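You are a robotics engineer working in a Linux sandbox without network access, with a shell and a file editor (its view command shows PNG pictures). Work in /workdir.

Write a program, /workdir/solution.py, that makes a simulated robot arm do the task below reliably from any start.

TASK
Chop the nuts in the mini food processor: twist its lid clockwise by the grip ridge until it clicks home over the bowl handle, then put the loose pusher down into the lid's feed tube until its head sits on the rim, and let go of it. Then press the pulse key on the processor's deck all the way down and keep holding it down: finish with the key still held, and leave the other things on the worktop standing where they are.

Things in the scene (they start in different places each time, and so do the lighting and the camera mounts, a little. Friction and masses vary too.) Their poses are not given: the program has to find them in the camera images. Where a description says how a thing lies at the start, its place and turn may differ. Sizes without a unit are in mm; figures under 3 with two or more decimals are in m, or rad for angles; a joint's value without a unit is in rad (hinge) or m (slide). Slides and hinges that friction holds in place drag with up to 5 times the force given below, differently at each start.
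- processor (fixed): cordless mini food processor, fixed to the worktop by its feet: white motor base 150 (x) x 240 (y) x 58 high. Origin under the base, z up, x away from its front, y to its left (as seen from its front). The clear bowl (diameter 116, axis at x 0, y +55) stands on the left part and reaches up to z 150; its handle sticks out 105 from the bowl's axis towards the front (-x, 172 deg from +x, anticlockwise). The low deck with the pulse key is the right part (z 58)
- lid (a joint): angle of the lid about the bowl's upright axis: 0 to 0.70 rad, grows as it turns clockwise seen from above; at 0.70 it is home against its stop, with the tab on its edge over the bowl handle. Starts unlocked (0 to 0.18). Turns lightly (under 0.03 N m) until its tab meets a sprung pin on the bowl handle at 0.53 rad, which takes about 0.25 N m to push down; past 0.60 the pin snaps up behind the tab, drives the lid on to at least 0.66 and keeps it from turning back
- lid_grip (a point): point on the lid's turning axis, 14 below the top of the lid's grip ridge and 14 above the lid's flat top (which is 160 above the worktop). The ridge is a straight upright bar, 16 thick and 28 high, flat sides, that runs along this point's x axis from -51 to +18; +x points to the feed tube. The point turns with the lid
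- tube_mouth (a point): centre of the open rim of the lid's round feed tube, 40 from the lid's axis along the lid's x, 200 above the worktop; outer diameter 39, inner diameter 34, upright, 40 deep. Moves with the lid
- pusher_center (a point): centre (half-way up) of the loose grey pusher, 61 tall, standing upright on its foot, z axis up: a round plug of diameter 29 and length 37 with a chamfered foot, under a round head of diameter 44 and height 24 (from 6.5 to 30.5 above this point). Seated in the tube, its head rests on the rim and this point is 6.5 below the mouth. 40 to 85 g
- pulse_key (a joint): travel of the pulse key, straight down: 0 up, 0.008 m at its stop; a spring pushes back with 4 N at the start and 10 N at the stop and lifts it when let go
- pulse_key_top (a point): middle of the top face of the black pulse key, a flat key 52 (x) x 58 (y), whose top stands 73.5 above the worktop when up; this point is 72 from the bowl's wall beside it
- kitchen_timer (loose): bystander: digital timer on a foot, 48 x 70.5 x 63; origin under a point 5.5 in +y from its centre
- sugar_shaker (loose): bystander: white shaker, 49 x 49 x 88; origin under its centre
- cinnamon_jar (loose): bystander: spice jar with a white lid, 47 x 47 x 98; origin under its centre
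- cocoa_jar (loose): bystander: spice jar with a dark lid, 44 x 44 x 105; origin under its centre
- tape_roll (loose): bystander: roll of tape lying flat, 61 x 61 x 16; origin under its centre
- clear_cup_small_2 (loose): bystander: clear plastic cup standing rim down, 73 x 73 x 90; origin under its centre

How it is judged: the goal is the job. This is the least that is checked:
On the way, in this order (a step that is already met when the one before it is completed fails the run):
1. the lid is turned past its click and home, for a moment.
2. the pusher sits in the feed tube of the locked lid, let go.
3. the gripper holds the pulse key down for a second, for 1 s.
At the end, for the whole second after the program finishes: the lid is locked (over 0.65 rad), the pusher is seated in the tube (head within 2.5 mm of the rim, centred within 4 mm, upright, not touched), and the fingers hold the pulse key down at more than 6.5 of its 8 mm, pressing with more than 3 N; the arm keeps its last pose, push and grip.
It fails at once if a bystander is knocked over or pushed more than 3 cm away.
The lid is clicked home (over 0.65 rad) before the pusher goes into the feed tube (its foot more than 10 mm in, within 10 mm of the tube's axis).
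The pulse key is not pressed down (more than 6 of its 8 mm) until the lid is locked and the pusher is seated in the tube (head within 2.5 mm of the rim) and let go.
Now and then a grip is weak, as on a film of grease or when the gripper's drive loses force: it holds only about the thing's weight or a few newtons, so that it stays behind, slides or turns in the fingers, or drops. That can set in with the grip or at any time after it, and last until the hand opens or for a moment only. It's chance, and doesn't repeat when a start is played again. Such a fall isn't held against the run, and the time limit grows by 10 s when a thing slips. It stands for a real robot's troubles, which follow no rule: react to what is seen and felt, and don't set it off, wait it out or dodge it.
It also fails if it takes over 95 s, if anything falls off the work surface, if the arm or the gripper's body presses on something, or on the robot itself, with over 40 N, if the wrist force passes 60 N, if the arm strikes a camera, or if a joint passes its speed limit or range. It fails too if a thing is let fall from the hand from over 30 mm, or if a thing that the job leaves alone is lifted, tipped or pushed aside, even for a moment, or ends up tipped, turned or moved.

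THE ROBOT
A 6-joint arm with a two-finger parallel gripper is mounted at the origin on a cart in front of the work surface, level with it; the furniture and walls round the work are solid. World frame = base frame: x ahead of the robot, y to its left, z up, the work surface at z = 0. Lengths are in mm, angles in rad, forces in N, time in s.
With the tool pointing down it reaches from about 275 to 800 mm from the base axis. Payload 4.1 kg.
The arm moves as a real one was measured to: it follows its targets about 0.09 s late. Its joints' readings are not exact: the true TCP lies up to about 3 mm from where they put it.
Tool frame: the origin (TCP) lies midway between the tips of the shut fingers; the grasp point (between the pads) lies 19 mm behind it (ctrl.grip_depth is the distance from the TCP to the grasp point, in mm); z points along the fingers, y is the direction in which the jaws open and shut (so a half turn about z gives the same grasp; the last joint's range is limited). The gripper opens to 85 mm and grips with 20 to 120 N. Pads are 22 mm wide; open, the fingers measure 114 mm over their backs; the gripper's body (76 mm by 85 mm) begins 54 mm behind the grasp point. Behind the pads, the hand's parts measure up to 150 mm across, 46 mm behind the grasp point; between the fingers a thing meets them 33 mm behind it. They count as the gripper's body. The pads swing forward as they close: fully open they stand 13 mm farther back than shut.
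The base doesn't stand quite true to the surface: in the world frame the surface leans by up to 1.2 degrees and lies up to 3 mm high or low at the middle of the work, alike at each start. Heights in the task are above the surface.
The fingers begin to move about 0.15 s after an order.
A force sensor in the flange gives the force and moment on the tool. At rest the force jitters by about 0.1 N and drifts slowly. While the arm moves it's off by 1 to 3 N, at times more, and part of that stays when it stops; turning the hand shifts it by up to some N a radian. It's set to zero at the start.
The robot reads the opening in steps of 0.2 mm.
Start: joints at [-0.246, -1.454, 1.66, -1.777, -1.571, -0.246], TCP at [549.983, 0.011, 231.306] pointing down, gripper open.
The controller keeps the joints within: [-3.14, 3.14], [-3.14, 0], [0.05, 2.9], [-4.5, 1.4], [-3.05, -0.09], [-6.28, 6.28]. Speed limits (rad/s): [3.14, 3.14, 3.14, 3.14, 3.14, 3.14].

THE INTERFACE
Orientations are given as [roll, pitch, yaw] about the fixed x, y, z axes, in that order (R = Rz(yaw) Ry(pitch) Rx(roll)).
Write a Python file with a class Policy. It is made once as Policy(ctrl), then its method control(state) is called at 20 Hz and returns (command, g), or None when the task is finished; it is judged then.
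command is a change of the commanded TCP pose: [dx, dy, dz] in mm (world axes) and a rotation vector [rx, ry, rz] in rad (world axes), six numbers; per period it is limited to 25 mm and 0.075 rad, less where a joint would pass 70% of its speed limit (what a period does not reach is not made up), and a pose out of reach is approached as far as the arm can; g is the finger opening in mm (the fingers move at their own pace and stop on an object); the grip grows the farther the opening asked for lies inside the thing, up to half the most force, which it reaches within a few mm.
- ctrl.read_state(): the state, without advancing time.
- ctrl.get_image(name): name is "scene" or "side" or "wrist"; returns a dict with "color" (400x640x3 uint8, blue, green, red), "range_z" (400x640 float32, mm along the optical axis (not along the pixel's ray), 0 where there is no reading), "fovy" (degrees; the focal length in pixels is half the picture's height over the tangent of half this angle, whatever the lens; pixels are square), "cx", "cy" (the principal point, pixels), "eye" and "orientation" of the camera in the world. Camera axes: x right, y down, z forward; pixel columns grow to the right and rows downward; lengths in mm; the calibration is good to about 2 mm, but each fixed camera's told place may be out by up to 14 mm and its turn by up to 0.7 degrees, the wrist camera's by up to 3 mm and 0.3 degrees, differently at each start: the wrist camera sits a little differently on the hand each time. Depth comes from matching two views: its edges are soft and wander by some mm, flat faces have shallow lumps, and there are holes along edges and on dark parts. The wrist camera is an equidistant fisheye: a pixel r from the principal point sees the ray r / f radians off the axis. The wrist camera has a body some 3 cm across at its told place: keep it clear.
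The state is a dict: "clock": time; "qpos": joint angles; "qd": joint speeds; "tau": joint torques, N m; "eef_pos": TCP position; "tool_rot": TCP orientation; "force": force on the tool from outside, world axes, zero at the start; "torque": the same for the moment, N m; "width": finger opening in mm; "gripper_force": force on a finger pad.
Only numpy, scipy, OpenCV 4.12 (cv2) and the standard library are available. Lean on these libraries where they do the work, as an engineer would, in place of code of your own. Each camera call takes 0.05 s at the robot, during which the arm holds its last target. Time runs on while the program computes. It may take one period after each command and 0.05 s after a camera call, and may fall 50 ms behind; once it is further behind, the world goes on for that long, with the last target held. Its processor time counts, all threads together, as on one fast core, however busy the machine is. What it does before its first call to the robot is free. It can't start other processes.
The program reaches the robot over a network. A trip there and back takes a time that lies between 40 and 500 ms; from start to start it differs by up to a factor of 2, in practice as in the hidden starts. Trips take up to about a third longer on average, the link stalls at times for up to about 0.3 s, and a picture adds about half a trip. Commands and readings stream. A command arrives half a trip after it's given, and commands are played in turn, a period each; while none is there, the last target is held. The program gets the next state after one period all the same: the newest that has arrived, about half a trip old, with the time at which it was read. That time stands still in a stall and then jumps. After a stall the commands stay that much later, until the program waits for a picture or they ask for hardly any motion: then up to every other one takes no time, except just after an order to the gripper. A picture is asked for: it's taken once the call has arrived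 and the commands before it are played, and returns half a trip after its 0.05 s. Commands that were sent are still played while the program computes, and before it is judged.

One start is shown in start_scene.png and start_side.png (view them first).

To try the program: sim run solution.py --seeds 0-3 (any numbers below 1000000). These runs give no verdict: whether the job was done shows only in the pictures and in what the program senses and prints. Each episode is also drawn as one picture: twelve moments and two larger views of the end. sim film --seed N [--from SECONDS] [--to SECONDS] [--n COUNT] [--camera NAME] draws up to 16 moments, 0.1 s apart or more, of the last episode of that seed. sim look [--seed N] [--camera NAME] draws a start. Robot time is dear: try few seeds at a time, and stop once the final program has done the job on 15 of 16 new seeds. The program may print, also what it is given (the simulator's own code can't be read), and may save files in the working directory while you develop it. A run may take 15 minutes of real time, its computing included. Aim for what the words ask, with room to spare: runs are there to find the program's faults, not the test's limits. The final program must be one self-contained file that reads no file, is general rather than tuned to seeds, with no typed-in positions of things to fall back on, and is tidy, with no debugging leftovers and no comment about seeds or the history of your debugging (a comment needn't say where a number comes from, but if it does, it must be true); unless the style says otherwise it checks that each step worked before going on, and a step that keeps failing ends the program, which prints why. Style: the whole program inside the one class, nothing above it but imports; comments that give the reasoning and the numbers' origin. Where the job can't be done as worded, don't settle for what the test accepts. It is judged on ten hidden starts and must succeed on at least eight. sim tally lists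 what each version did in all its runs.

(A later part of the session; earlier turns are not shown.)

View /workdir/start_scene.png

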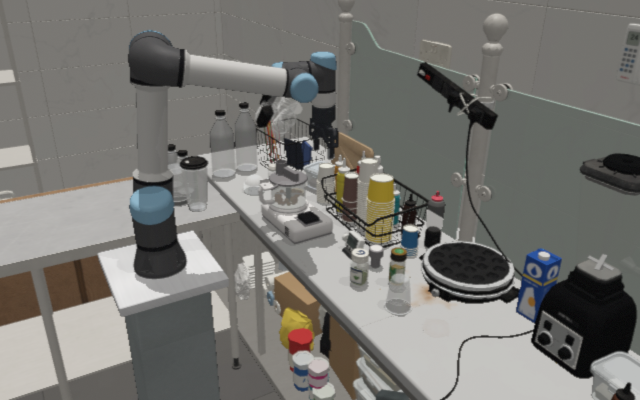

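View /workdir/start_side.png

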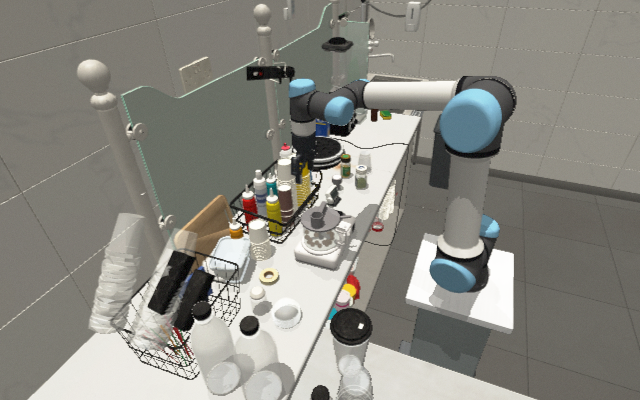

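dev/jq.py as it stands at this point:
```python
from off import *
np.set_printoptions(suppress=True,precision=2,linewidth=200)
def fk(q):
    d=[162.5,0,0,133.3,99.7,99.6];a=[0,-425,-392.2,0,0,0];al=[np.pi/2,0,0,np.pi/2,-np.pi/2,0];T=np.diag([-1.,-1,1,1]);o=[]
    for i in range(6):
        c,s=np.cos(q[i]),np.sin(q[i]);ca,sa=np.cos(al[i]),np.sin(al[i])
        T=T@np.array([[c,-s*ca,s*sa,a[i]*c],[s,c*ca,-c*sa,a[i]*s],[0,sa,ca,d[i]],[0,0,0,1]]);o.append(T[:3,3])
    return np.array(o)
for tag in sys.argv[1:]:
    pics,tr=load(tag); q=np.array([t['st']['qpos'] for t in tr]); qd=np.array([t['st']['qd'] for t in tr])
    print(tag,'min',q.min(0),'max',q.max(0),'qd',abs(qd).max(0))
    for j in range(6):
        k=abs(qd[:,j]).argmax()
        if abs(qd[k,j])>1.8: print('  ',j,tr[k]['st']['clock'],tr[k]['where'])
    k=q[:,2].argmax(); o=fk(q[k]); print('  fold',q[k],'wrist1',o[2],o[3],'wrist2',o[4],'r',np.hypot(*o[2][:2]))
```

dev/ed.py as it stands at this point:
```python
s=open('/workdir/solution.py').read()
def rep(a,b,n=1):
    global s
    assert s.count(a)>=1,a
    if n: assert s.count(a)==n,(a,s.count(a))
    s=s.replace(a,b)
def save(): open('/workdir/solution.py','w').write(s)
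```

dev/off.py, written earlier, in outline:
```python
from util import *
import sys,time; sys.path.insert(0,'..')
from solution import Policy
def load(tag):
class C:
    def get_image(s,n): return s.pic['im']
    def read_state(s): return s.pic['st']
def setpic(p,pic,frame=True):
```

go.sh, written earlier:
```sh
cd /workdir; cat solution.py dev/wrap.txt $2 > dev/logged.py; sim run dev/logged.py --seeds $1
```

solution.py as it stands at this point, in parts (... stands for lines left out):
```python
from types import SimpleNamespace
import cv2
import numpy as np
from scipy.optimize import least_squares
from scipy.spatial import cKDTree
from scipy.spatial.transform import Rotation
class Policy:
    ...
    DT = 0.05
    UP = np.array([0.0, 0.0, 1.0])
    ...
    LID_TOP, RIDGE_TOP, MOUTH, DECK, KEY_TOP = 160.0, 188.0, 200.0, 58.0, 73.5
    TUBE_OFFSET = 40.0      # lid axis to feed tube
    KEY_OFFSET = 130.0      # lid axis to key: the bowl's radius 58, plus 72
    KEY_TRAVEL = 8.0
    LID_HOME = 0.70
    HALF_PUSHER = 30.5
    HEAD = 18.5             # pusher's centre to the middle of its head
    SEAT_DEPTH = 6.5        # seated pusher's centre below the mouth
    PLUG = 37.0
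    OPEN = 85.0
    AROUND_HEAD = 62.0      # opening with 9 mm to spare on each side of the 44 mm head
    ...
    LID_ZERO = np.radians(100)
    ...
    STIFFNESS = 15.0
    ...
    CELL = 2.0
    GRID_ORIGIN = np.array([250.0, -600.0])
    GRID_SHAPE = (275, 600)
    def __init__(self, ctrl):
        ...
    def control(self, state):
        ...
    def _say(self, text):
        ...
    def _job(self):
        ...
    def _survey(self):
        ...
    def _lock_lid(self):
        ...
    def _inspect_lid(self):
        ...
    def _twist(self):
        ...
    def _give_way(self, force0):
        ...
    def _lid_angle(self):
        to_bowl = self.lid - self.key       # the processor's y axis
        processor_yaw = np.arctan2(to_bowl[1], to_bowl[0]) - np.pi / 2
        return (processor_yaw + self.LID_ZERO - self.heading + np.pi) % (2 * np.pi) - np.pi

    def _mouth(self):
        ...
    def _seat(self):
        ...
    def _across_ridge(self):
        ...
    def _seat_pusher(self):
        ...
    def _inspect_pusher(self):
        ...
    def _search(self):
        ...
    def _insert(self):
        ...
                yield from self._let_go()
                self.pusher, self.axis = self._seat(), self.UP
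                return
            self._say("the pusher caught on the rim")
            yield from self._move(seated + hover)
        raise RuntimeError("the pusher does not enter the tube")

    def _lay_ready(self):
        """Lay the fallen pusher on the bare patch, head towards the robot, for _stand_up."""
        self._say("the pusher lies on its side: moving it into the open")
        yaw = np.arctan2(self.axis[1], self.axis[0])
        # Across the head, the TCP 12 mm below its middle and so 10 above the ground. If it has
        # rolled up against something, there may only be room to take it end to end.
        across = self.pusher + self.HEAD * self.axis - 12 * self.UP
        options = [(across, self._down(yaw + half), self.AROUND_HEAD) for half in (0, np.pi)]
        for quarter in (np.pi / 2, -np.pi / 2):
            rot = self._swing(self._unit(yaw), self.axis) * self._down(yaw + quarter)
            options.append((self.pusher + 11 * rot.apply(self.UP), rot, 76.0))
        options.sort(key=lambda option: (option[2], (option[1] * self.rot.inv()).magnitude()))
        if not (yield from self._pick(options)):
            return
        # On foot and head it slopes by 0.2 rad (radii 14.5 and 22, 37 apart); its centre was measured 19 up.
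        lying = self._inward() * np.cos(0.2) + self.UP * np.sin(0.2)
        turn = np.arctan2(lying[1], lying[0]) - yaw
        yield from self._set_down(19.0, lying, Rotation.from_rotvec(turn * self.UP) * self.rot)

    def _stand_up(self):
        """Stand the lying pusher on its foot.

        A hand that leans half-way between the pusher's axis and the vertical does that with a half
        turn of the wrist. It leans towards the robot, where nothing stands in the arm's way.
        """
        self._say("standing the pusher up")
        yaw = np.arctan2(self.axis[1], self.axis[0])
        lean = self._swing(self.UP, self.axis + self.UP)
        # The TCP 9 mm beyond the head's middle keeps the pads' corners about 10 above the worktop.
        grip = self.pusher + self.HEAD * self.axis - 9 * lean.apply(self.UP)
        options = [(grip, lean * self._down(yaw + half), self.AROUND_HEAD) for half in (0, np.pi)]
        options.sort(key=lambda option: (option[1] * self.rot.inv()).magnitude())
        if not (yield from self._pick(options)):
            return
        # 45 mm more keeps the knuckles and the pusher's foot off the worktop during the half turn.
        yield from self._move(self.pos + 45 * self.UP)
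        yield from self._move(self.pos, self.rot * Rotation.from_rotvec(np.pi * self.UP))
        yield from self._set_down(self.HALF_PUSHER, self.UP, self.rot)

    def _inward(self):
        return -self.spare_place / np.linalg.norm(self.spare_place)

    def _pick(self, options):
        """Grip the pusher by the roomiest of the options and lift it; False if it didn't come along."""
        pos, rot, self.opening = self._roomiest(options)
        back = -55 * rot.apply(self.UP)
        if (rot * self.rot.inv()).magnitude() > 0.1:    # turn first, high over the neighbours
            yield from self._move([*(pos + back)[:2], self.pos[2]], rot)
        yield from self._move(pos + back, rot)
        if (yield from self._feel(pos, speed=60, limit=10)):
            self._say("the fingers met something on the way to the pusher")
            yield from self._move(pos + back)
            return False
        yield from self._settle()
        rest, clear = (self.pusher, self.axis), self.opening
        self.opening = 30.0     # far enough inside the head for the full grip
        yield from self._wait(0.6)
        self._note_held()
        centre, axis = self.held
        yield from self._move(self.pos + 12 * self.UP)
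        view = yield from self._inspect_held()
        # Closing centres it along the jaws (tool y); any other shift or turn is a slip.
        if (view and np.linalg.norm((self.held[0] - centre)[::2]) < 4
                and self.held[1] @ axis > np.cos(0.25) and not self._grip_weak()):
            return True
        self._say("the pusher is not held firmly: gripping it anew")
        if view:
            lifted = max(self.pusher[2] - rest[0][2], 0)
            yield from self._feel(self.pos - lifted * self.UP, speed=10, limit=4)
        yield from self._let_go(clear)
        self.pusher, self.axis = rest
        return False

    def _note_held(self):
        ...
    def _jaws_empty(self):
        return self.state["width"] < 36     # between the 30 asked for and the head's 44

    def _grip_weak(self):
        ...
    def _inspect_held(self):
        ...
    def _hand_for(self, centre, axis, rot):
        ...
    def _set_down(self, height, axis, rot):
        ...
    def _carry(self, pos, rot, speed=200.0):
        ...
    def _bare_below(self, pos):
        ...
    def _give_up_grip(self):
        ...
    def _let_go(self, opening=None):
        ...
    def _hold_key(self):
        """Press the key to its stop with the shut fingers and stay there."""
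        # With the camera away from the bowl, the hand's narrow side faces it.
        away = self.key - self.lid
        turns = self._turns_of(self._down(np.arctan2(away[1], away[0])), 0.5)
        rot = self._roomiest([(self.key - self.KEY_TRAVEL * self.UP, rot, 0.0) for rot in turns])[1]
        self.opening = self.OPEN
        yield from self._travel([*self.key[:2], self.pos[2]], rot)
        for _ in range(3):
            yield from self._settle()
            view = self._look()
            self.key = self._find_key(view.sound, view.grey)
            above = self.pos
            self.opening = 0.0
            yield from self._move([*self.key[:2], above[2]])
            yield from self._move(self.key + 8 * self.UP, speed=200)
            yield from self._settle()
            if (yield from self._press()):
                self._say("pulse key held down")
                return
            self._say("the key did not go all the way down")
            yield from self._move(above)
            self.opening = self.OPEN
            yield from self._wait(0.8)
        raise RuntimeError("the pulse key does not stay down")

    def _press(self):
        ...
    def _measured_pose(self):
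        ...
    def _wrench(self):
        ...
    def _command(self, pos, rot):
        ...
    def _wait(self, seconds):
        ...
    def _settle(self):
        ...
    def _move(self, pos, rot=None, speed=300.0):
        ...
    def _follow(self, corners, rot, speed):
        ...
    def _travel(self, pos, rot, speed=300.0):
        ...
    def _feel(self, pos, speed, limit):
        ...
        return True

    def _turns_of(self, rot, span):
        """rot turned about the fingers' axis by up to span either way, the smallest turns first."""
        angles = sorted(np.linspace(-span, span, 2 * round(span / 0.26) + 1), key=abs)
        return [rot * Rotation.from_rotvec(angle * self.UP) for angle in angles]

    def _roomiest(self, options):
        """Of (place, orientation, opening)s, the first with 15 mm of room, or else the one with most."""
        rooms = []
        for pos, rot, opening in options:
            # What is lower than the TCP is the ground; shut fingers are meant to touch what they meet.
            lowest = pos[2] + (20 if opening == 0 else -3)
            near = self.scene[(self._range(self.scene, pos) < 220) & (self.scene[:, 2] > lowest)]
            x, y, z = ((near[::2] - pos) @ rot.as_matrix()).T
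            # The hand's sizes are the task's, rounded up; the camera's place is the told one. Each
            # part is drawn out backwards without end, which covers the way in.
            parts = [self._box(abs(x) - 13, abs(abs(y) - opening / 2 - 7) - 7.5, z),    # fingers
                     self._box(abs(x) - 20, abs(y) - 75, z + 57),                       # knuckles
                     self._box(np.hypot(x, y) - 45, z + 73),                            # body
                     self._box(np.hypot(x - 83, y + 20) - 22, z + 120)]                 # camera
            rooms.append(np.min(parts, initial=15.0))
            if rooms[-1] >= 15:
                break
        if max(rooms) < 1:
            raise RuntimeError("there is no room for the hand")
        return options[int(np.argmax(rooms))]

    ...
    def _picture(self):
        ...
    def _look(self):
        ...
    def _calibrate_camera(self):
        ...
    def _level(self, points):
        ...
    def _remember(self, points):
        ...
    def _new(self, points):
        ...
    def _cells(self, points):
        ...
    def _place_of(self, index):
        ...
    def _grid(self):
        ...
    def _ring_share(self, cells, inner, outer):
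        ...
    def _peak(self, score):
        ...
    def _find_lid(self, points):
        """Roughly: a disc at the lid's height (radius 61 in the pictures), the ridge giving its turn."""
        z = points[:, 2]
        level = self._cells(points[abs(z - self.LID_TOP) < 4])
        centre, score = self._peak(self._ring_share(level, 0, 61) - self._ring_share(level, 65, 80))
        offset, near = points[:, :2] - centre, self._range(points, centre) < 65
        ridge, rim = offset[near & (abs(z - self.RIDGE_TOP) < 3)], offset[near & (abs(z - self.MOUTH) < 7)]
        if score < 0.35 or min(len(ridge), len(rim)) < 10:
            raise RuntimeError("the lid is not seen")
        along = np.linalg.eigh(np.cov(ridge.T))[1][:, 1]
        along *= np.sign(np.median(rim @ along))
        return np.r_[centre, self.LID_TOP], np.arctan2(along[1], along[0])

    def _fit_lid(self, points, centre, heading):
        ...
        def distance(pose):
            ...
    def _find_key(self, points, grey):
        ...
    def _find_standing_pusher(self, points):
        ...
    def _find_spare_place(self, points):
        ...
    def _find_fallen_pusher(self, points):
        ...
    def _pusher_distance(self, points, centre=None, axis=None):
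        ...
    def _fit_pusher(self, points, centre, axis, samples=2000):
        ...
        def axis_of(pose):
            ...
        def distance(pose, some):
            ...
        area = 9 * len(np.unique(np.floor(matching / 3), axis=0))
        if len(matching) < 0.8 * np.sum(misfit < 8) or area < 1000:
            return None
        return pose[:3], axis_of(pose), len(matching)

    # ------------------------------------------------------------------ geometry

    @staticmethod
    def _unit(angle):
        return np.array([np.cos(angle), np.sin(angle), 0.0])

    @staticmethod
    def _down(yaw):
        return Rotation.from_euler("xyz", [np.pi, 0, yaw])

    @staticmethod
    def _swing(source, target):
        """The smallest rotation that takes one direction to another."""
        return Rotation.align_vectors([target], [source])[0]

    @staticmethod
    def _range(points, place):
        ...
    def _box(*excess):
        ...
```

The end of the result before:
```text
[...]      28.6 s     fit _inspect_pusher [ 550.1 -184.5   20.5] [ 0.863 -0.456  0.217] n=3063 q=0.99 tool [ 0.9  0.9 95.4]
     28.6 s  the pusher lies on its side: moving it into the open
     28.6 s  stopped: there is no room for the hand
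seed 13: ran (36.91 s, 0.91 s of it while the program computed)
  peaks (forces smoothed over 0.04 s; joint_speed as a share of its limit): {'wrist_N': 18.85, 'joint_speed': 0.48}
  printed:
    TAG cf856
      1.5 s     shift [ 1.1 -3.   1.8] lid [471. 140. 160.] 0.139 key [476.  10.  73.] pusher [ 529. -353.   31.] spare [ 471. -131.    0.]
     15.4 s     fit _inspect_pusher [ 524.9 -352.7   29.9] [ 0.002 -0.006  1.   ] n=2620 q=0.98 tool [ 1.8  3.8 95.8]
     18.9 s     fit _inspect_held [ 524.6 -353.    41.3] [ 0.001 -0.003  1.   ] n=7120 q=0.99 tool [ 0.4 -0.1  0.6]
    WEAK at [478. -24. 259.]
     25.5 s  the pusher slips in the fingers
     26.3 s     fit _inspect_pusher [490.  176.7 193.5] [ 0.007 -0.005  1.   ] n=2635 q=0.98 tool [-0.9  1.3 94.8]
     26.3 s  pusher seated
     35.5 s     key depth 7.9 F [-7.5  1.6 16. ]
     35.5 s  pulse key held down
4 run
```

```bash
cd /workdir/dev; python3 jq.py 6421d; python3 - <<'E'
import ed
from ed import rep, save
s=ed.s
a=s.index("    def _lay_ready("); b=s.index("    def _stand_up(")
ed.s=s[:a]+'''    def _lay_ready(self):
        """Lay the fallen pusher on the bare patch, head towards the robot, for _stand_up."""
        self._say("the pusher lies on its side: moving it into the open")
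        yaw = self._bearing(self.axis)
        # Across the head, the TCP 12 mm below its middle and so 10 above the ground. If it has rolled
        # up against something, there may only be room to take its 61 mm end to end, or to lean the
        # hand; but not away from the robot, where the wrist would swing into the tall things.
        slope = self._swing(self._unit(yaw), self.axis)
        grips = [(self.pusher + self.HEAD * self.axis, self._down(yaw + turn), self.AROUND_HEAD) for turn in (0, np.pi)]
        grips += [(self.pusher, slope * self._down(yaw + turn), 76.0) for turn in (np.pi / 2, -np.pi / 2)]
        grips.sort(key=lambda grip: (grip[2], (grip[1] * self.rot.inv()).magnitude()))
        options = []
        for lean in (0, 0.35, -0.35, 0.6, -0.6):
            for middle, upright, opening in grips:
                rot = upright * Rotation.from_rotvec([0, lean, 0])
                if rot.apply(self.UP) @ self._inward() < 0.25:
                    options.append((middle + 12 * np.cos(lean) * rot.apply(self.UP), rot, opening))
        if not (yield from self._pick(options, enough=5.0)):
            return
        # A leaning hand must go on leaning towards the robot; the next round then turns the pusher.
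        backwards = -self.rot.apply(self.UP)
        turn = self._bearing(self._inward()) - (self._bearing(backwards) if backwards[2] < np.cos(0.3) else yaw)
        # On foot and head it slopes by 0.2 rad (radii 14.5 and 22, 37 apart); its centre was measured 19 up.
        lying = self._unit(yaw + turn) * np.cos(0.2) + self.UP * np.sin(0.2)
        yield from self._set_down(19.0, lying, Rotation.from_rotvec(turn * self.UP) * self.rot)

'''+s[b:]
rep("        yaw = np.arctan2(self.axis[1], self.axis[0])\n","        yaw = self._bearing(self.axis)\n")
rep("    def _pick(self, options):","    def _pick(self, options, enough=15.0):")
rep("self.opening = self._roomiest(options)","self.opening = self._roomiest(options, enough)")
rep('''    def _roomiest(self, options):
        """Of (place, orientation, opening)s, the first with 15 mm of room, or else the one with most."""''','''    def _roomiest(self, options, enough=15.0):
        """Of (place, orientation, opening)s, the first with enough room, or else the one with most."""''')
rep("initial=15.0","initial=enough"); rep("rooms[-1] >= 15","rooms[-1] >= enough")
rep('''        to_bowl = self.lid - self.key       # the processor's y axis
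        processor_yaw = np.arctan2(to_bowl[1], to_bowl[0]) - np.pi / 2
''','''        processor_yaw = self._bearing(self.lid - self.key) - np.pi / 2      # key to bowl is its y axis
''')
rep('''        away = self.key - self.lid
        turns = self._turns_of(self._down(np.arctan2(away[1], away[0])), 0.5)''','''        turns = self._turns_of(self._down(self._bearing(self.key - self.lid)), 0.5)''')
rep("np.arctan2(along[1], along[0])","self._bearing(along)")
rep('''    @staticmethod
    def _down(yaw):''','''    @staticmethod
    def _bearing(vector):
        return np.arctan2(vector[1], vector[0])

    @staticmethod
    def _down(yaw):''')
save()
E
python3 - <<'E'
from off import *
pics,tr=load('b8070'); p=boot(pics)
setpic(p,pics[-2]); p.pusher=np.array([550.1,-184.5,20.5]); p.axis=np.array([ 0.863,-0.456,0.217]); p._remember(p._look().sound)
o=p._roomiest
def f(opts,e):
    r=o(opts,e); print(r[0],r[1].apply(p.UP),r[2]); return r
p._roomiest=f
next(p._lay_ready())
E
cat >> weak.txt <<'E'
    forced = False
    def _pick(s, options, enough=15.0):
        if enough == 5.0 and not s.forced:
            s.forced = True; options = [o for o in options if -o[1].apply(s.UP)[2] < 0.87]
        return (yield from _Base._pick(s, options, enough))
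E
cd ..; sh dev/go.sh 12 dev/weak.txt | grep -v "_find_st\|  lid"
```

```text
6421d min [-0.93 -1.79  1.58 -3.68 -2.42 -0.39] max [-0.06 -1.11  2.71 -1.58 -1.28  4.49] qd [0.81 0.71 0.61 1.3  0.76 1.69]
  fold [-0.93 -1.48  2.71 -3.43 -1.29 -0.39] wrist1 [ 101.63 -137.18  216.04] [208.74 -57.82 216.04] wrist2 [ 256.69 -122.56  274.77] r 170.7219810747509
[ 0.1870573  -1.4125894   1.50834584]
[490.49454938 117.21165638 160.62259189] 0.12162854115089416 [487.20246238 -10.14090287  73.75658803] [ 454.93905206 -384.29303429   31.0882935 ] [ 491. -153.    0.] 46386
 28.0 s  the pusher lies on its side: moving it into the open
seed 12: ran (93.3 s, 2.76 s of it while the program computed)
  peaks (forces smoothed over 0.04 s; joint_speed as a share of its limit): {'wrist_N': 18.38, 'joint_speed': 0.47}
  printed:
    TAG b8070
      1.6 s     shift [ 0.2 -1.4  1.5] lid [491. 119. 161.] 0.129 key [487. -11.  74.] pusher [ 455. -385.   31.] spare [ 479. -153.    0.]
     15.4 s     fit _inspect_pusher [ 452.7 -384.3   33. ] [-0.004  0.003  1.   ] n=2739 q=0.98 tool [ 0.6  2.3 93.4]
     19.4 s     fit _inspect_held [ 452.9 -384.7   44.8] [-0.007 -0.001  1.   ] n=7165 q=0.99 tool [ 0.4 -0.1  0.2]
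    WEAK at [ 479. -153.  188.]
     23.6 s  the pusher slips in the fingers
     26.4 s     fit _inspect_pusher None
     27.7 s     fit _inspect_pusher [ 457.2 -125.3   20.3] [0.05  0.976 0.211] n=3155 q=0.98 tool [ 0.6 -0.4 95.1]
     28.1 s     fit _inspect_pusher [ 457.2 -125.1   20.4] [0.045 0.977 0.208] n=3104 q=0.98 tool [ 0.4 -0.4 95. ]
     28.1 s  the pusher lies on its side: moving it into the open
     35.0 s     fit _inspect_held [ 457.1 -126.2   32.1] [0.046 0.978 0.206] n=6388 q=0.99 tool [-18.   -0.1 -17.2]
     38.1 s     fit _inspect_held [ 479.  -153.1   44. ] [ 0.934 -0.297  0.199] n=6406 q=0.99 tool [-18.    0.  -17.3]
     42.2 s     fit _inspect_pusher [ 479.3 -152.2   20.5] [ 0.929 -0.305  0.212] n=3350 q=0.99 tool [ 0.  -0.9 93.5]
     42.8 s     fit _inspect_pusher [ 479.3 -152.2   20.3] [ 0.927 -0.308  0.214] n=3349 q=0.99 tool [ 0.1 -0.9 93.7]
     42.8 s  the pusher lies on its side: moving it into the open
     45.8 s     fit _inspect_held [ 479.1 -152.2   32.3] [ 0.928 -0.303  0.216] n=7130 q=0.99 tool [-18.2   0.1  -7.9]
     50.5 s     fit _inspect_held [ 479.  -152.9   44. ] [-0.935  0.296  0.196] n=7112 q=0.99 tool [-18.2   0.1  -7.9]
     53.8 s     fit _inspect_pusher [ 479.3 -153.3   20.5] [-0.932  0.294  0.21 ] n=3357 q=0.99 tool [-0.4 -0.2 93.5]
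     54.3 s     fit _inspect_pusher [ 479.2 -153.5   20.4] [-0.931  0.297  0.21 ] n=3343 q=0.99 tool [-0.4 -0.4 93.6]
     54.3 s  standing the pusher up
     58.8 s     fit _inspect_held [ 480.9 -151.    33.1] [-0.93   0.305  0.206] n=6063 q=0.98 tool [-12.7   2.7   5.4]
     64.3 s     fit _inspect_held [ 479.3 -152.7   55.3] [ 0.    -0.001  1.   ] n=6071 q=0.97 tool [-12.7   2.3   5.7]
     69.8 s     fit _inspect_pusher [ 479.9 -149.6   32. ] [-0.001 -0.003  1.   ] n=2719 q=0.98 tool [-3.3  1.1 93.5]
     72.9 s     fit _inspect_held [ 479.8 -150.2   43.8] [-0.006  0.001  1.   ] n=7220 q=0.99 tool [ 0.5 -0.3  0.3]
     76.0 s     fit _inspect_held [512.9 152.8 258.7] [0.002 0.    1.   ] n=7187 q=0.99 tool [ 0.5 -0.1  0.3]
     83.5 s     fit _inspect_pusher [512.8 153.6 194.1] [-0.005 -0.001  1.   ] n=2677 q=0.98 tool [-0.4  0.8 94.6]
     83.5 s  pusher seated
     91.9 s     key depth 7.2 F [-7.4  1.9 16. ]
     91.9 s  pulse key held down
seed 12 drawn, picture: /workdir/pics/film_31_12.png
1 run
Traceback (most recent call last):
  File "<stdin>", line 8, in <module>
  File "/workdir/dev/../solution.py", line 312, in _lay_ready
    if not (yield from self._pick(options, enough=5.0)):
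            ^^^^^^^^^^^^^^^^^^^^^^^^^^^^^^^^^^^^^^^^^^
  File "/workdir/dev/../solution.py", line 346, in _pick
    pos, rot, self.opening = self._roomiest(options, enough)
                             ~~~~~~~~~~~~~~^^^^^^^^^^^^^^^^^
  File "<stdin>", line 6, in f
  File "/workdir/dev/../solution.py", line 643, in _roomiest
    raise RuntimeError("there is no room for the hand")
RuntimeError: there is no room for the hand
```

```bash
cd /workdir/dev; python3 - <<'E'
import ed
from ed import rep, save
s=ed.s
a=s.index("        # Across the head, the TCP 12 mm"); b=s.index("        if not (yield from self._pick(options, enough=5.0)):")
ed.s=s[:a]+'''        # Best is across the head. If it has rolled up against something, there may only be room to
        # take it end to end or by the plug, or to lean the hand. Each grip is: its place along the
        # axis, the TCP's depth beyond it (some 10 above the ground), the hand's turn, the opening.
        grips = [(self.HEAD, 12, self._down(yaw), self.AROUND_HEAD),
                 (0, 12, self._swing(self._unit(yaw), self.axis) * self._down(yaw + np.pi / 2), 76.0),
                 (-15, 8, self._down(yaw), 47.0)]
        options = []
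        for lean in (0, 0.35, -0.35, 0.6, -0.6):
            for along, depth, upright, opening in grips:
                rot = upright * Rotation.from_rotvec([0, lean, 0])
                fingers = rot.apply(self.UP)
                # Leaning away from the robot, the wrist would swing into the tall things; leaning
                # over the head with a grip on the plug, the pads would land on the head.
                if fingers @ self._inward() < 0.25 and not (along < 0 and lean < 0):
                    pos = self.pusher + along * self.axis + depth * np.cos(lean) * fingers
                    options += [(pos, either, opening) for either in self._both_ways(rot)]
'''+s[b:]
rep('''        options = [(grip, lean * self._down(yaw + half), self.AROUND_HEAD) for half in (0, np.pi)]
        options.sort(key=lambda option: (option[1] * self.rot.inv()).magnitude())
        if not (yield from self._pick(options)):
''','''        if not (yield from self._pick([(grip, rot, self.AROUND_HEAD) for rot in self._both_ways(lean * self._down(yaw))])):
''')
rep('''    def _roomiest(''','''    def _both_ways(self, rot):
        """rot and its half turn, which grips the same way; the nearer one first."""
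        return sorted((rot, rot * Rotation.from_rotvec(np.pi * self.UP)), key=lambda r: (r * self.rot.inv()).magnitude())

    def _roomiest(''')
rep("        self.opening = 30.0     # far enough inside the head for the full grip\n","        self.opening = clear - 32       # from 18 mm wider than the pusher to 14 inside it: the full grip\n")
rep("""        return self.state["width"] < 36     # between the 30 asked for and the head's 44""","""        return self.state["width"] < self.opening + 6       # the pusher stops them over 12 mm short""")
rep("self._down(yaw + np.pi / 2), 76.0)","self._down(yaw + np.pi / 2), 79.0)")
save()
E
python3 - <<'E'
from off import *
import io,contextlib
pics,tr=load('b8070'); p=boot(pics)
for k in (5,9,10):
    setpic(p,pics[k]); v=p._look().sound; p._remember(v[v[:,0]>575])
o=p._roomiest
def f(opts,e):
    r=o(opts,e); print(r[0].round(),r[1].apply(p.UP).round(2),r[2]); return r
p._roomiest=f; p._say=lambda t:0
for x in (550.1,558):
  for ang in np.arange(-0.49,5.7,0.785):
    a=np.r_[np.cos(ang)*.977,np.sin(ang)*.977,.213]
    c=np.array([x,-184.5,20]); c[0]=min(x, 586-max(30.5*a[0]+22*abs(a[1]), -30.5*a[0]+14.5*abs(a[1])))
    p.pusher=c; p.axis=a; print(c.round(),round(ang,2),end=' ')
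    try: next(p._lay_ready())
    except RuntimeError as e: print(e)
E
sed -i 's/options = \[o for o in options if -o\[1\].apply(s.UP)\[2\] < 0.87\]/options = [o for o in options if o[2] == 47.0]/' weak.txt
cd ..; sh dev/go.sh 12 dev/weak.txt | grep -v "_find_st\|  lid"
```

```text
[ 0.1870573  -1.4125894   1.50834584]
[490.65599498 119.4983613  160.63114738] 0.1287211429210755 [487.00806452 -10.70430108  73.67483794] [ 454.98825363 -385.01356565   31.44013423] [ 479. -153.    0.] 46175
[ 550. -184.   20.] -0.49 [ 539. -179.   10.] [ 0.3  -0.16 -0.94] 47.0
[ 550. -184.   20.] 0.3 [ 573. -178.   16.] [ 0.54  0.16 -0.83] 62.0
[ 550. -184.   20.] 1.08 [ 556. -186.   12.] [ 0.58 -0.11 -0.81] 79.0
[ 550. -184.   20.] 1.86 there is no room for the hand
[ 550. -184.   20.] 2.65 [ 538. -178.   13.] [ 0.3  -0.16 -0.94] 62.0
[ 550. -184.   20.] 3.44 [ 533. -190.   12.] [-0.  0. -1.] 62.0
[ 550. -184.   20.] 4.22 [ 554. -189.   12.] [ 0.41 -0.42 -0.81] 79.0
[ 550. -184.   20.] 5.0 [ 554. -186.   10.] [ 0.39 -0.09 -0.92] 79.0
[ 550. -184.   20.] -0.49 [ 539. -179.   10.] [ 0.3  -0.16 -0.94] 47.0
[ 551. -184.   20.] 0.3 [ 574. -178.   16.] [ 0.54  0.16 -0.83] 62.0
[ 553. -184.   20.] 1.08 [ 559. -186.   12.] [ 0.58 -0.11 -0.81] 79.0
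[ 558. -184.   20.] 1.86 there is no room for the hand
[ 553. -184.   20.] 2.65 [ 541. -178.   13.] [ 0.3  -0.16 -0.94] 62.0
[ 553. -184.   20.] 3.44 [ 536. -190.   12.] [-0.  0. -1.] 62.0
[ 558. -184.   20.] 4.22 [ 562. -189.   12.] [ 0.41 -0.42 -0.81] 79.0
[ 557. -184.   20.] 5.0 [ 561. -186.   10.] [ 0.39 -0.09 -0.92] 79.0
seed 12: ran (50.65 s, 1.41 s of it while the program computed)
  peaks (forces smoothed over 0.04 s; joint_speed as a share of its limit): {'wrist_N': 18.02, 'joint_speed': 0.47}
  printed:
    TAG b8070
      1.5 s     shift [ 0.2 -1.4  1.5] lid [490. 117. 161.] 0.122 key [487. -10.  74.] pusher [ 455. -384.   31.] spare [ 491. -153.    0.]
     15.3 s     fit _inspect_pusher [ 452.6 -384.3   33.1] [-0.004  0.     1.   ] n=2722 q=0.97 tool [ 1.2  2.  93. ]
     19.3 s     fit _inspect_held [ 452.8 -384.8   44.8] [-0.004  0.002  1.   ] n=7147 q=0.99 tool [ 0.5 -0.1  0.2]
    WEAK at [ 491. -153.  174.]
     23.6 s  the pusher slips in the fingers
     26.4 s     fit _inspect_pusher [ 490.2 -153.    32. ] [0.002 0.003 1.   ] n=2742 q=0.97 tool [ 0.4  0.7 93.5]
     29.6 s     fit _inspect_held [ 490.1 -153.3   43.7] [-0.004  0.     1.   ] n=7095 q=0.99 tool [ 0.3 -0.1  0.3]
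     32.8 s     fit _inspect_held [513.1 152.7 258.7] [0.004 0.003 1.   ] n=7069 q=0.99 tool [ 0.3 -0.2  0.3]
     40.6 s     fit _inspect_pusher [513.1 153.6 194.1] [-0.006 -0.004  1.   ] n=2655 q=0.97 tool [-0.6  0.5 94.6]
     40.6 s  pusher seated
     49.3 s     key depth 7.0 F [-8.1  1.  15.9]
     49.3 s  pulse key held down
seed 12 drawn, picture: /workdir/pics/film_32_12.png
1 run
```

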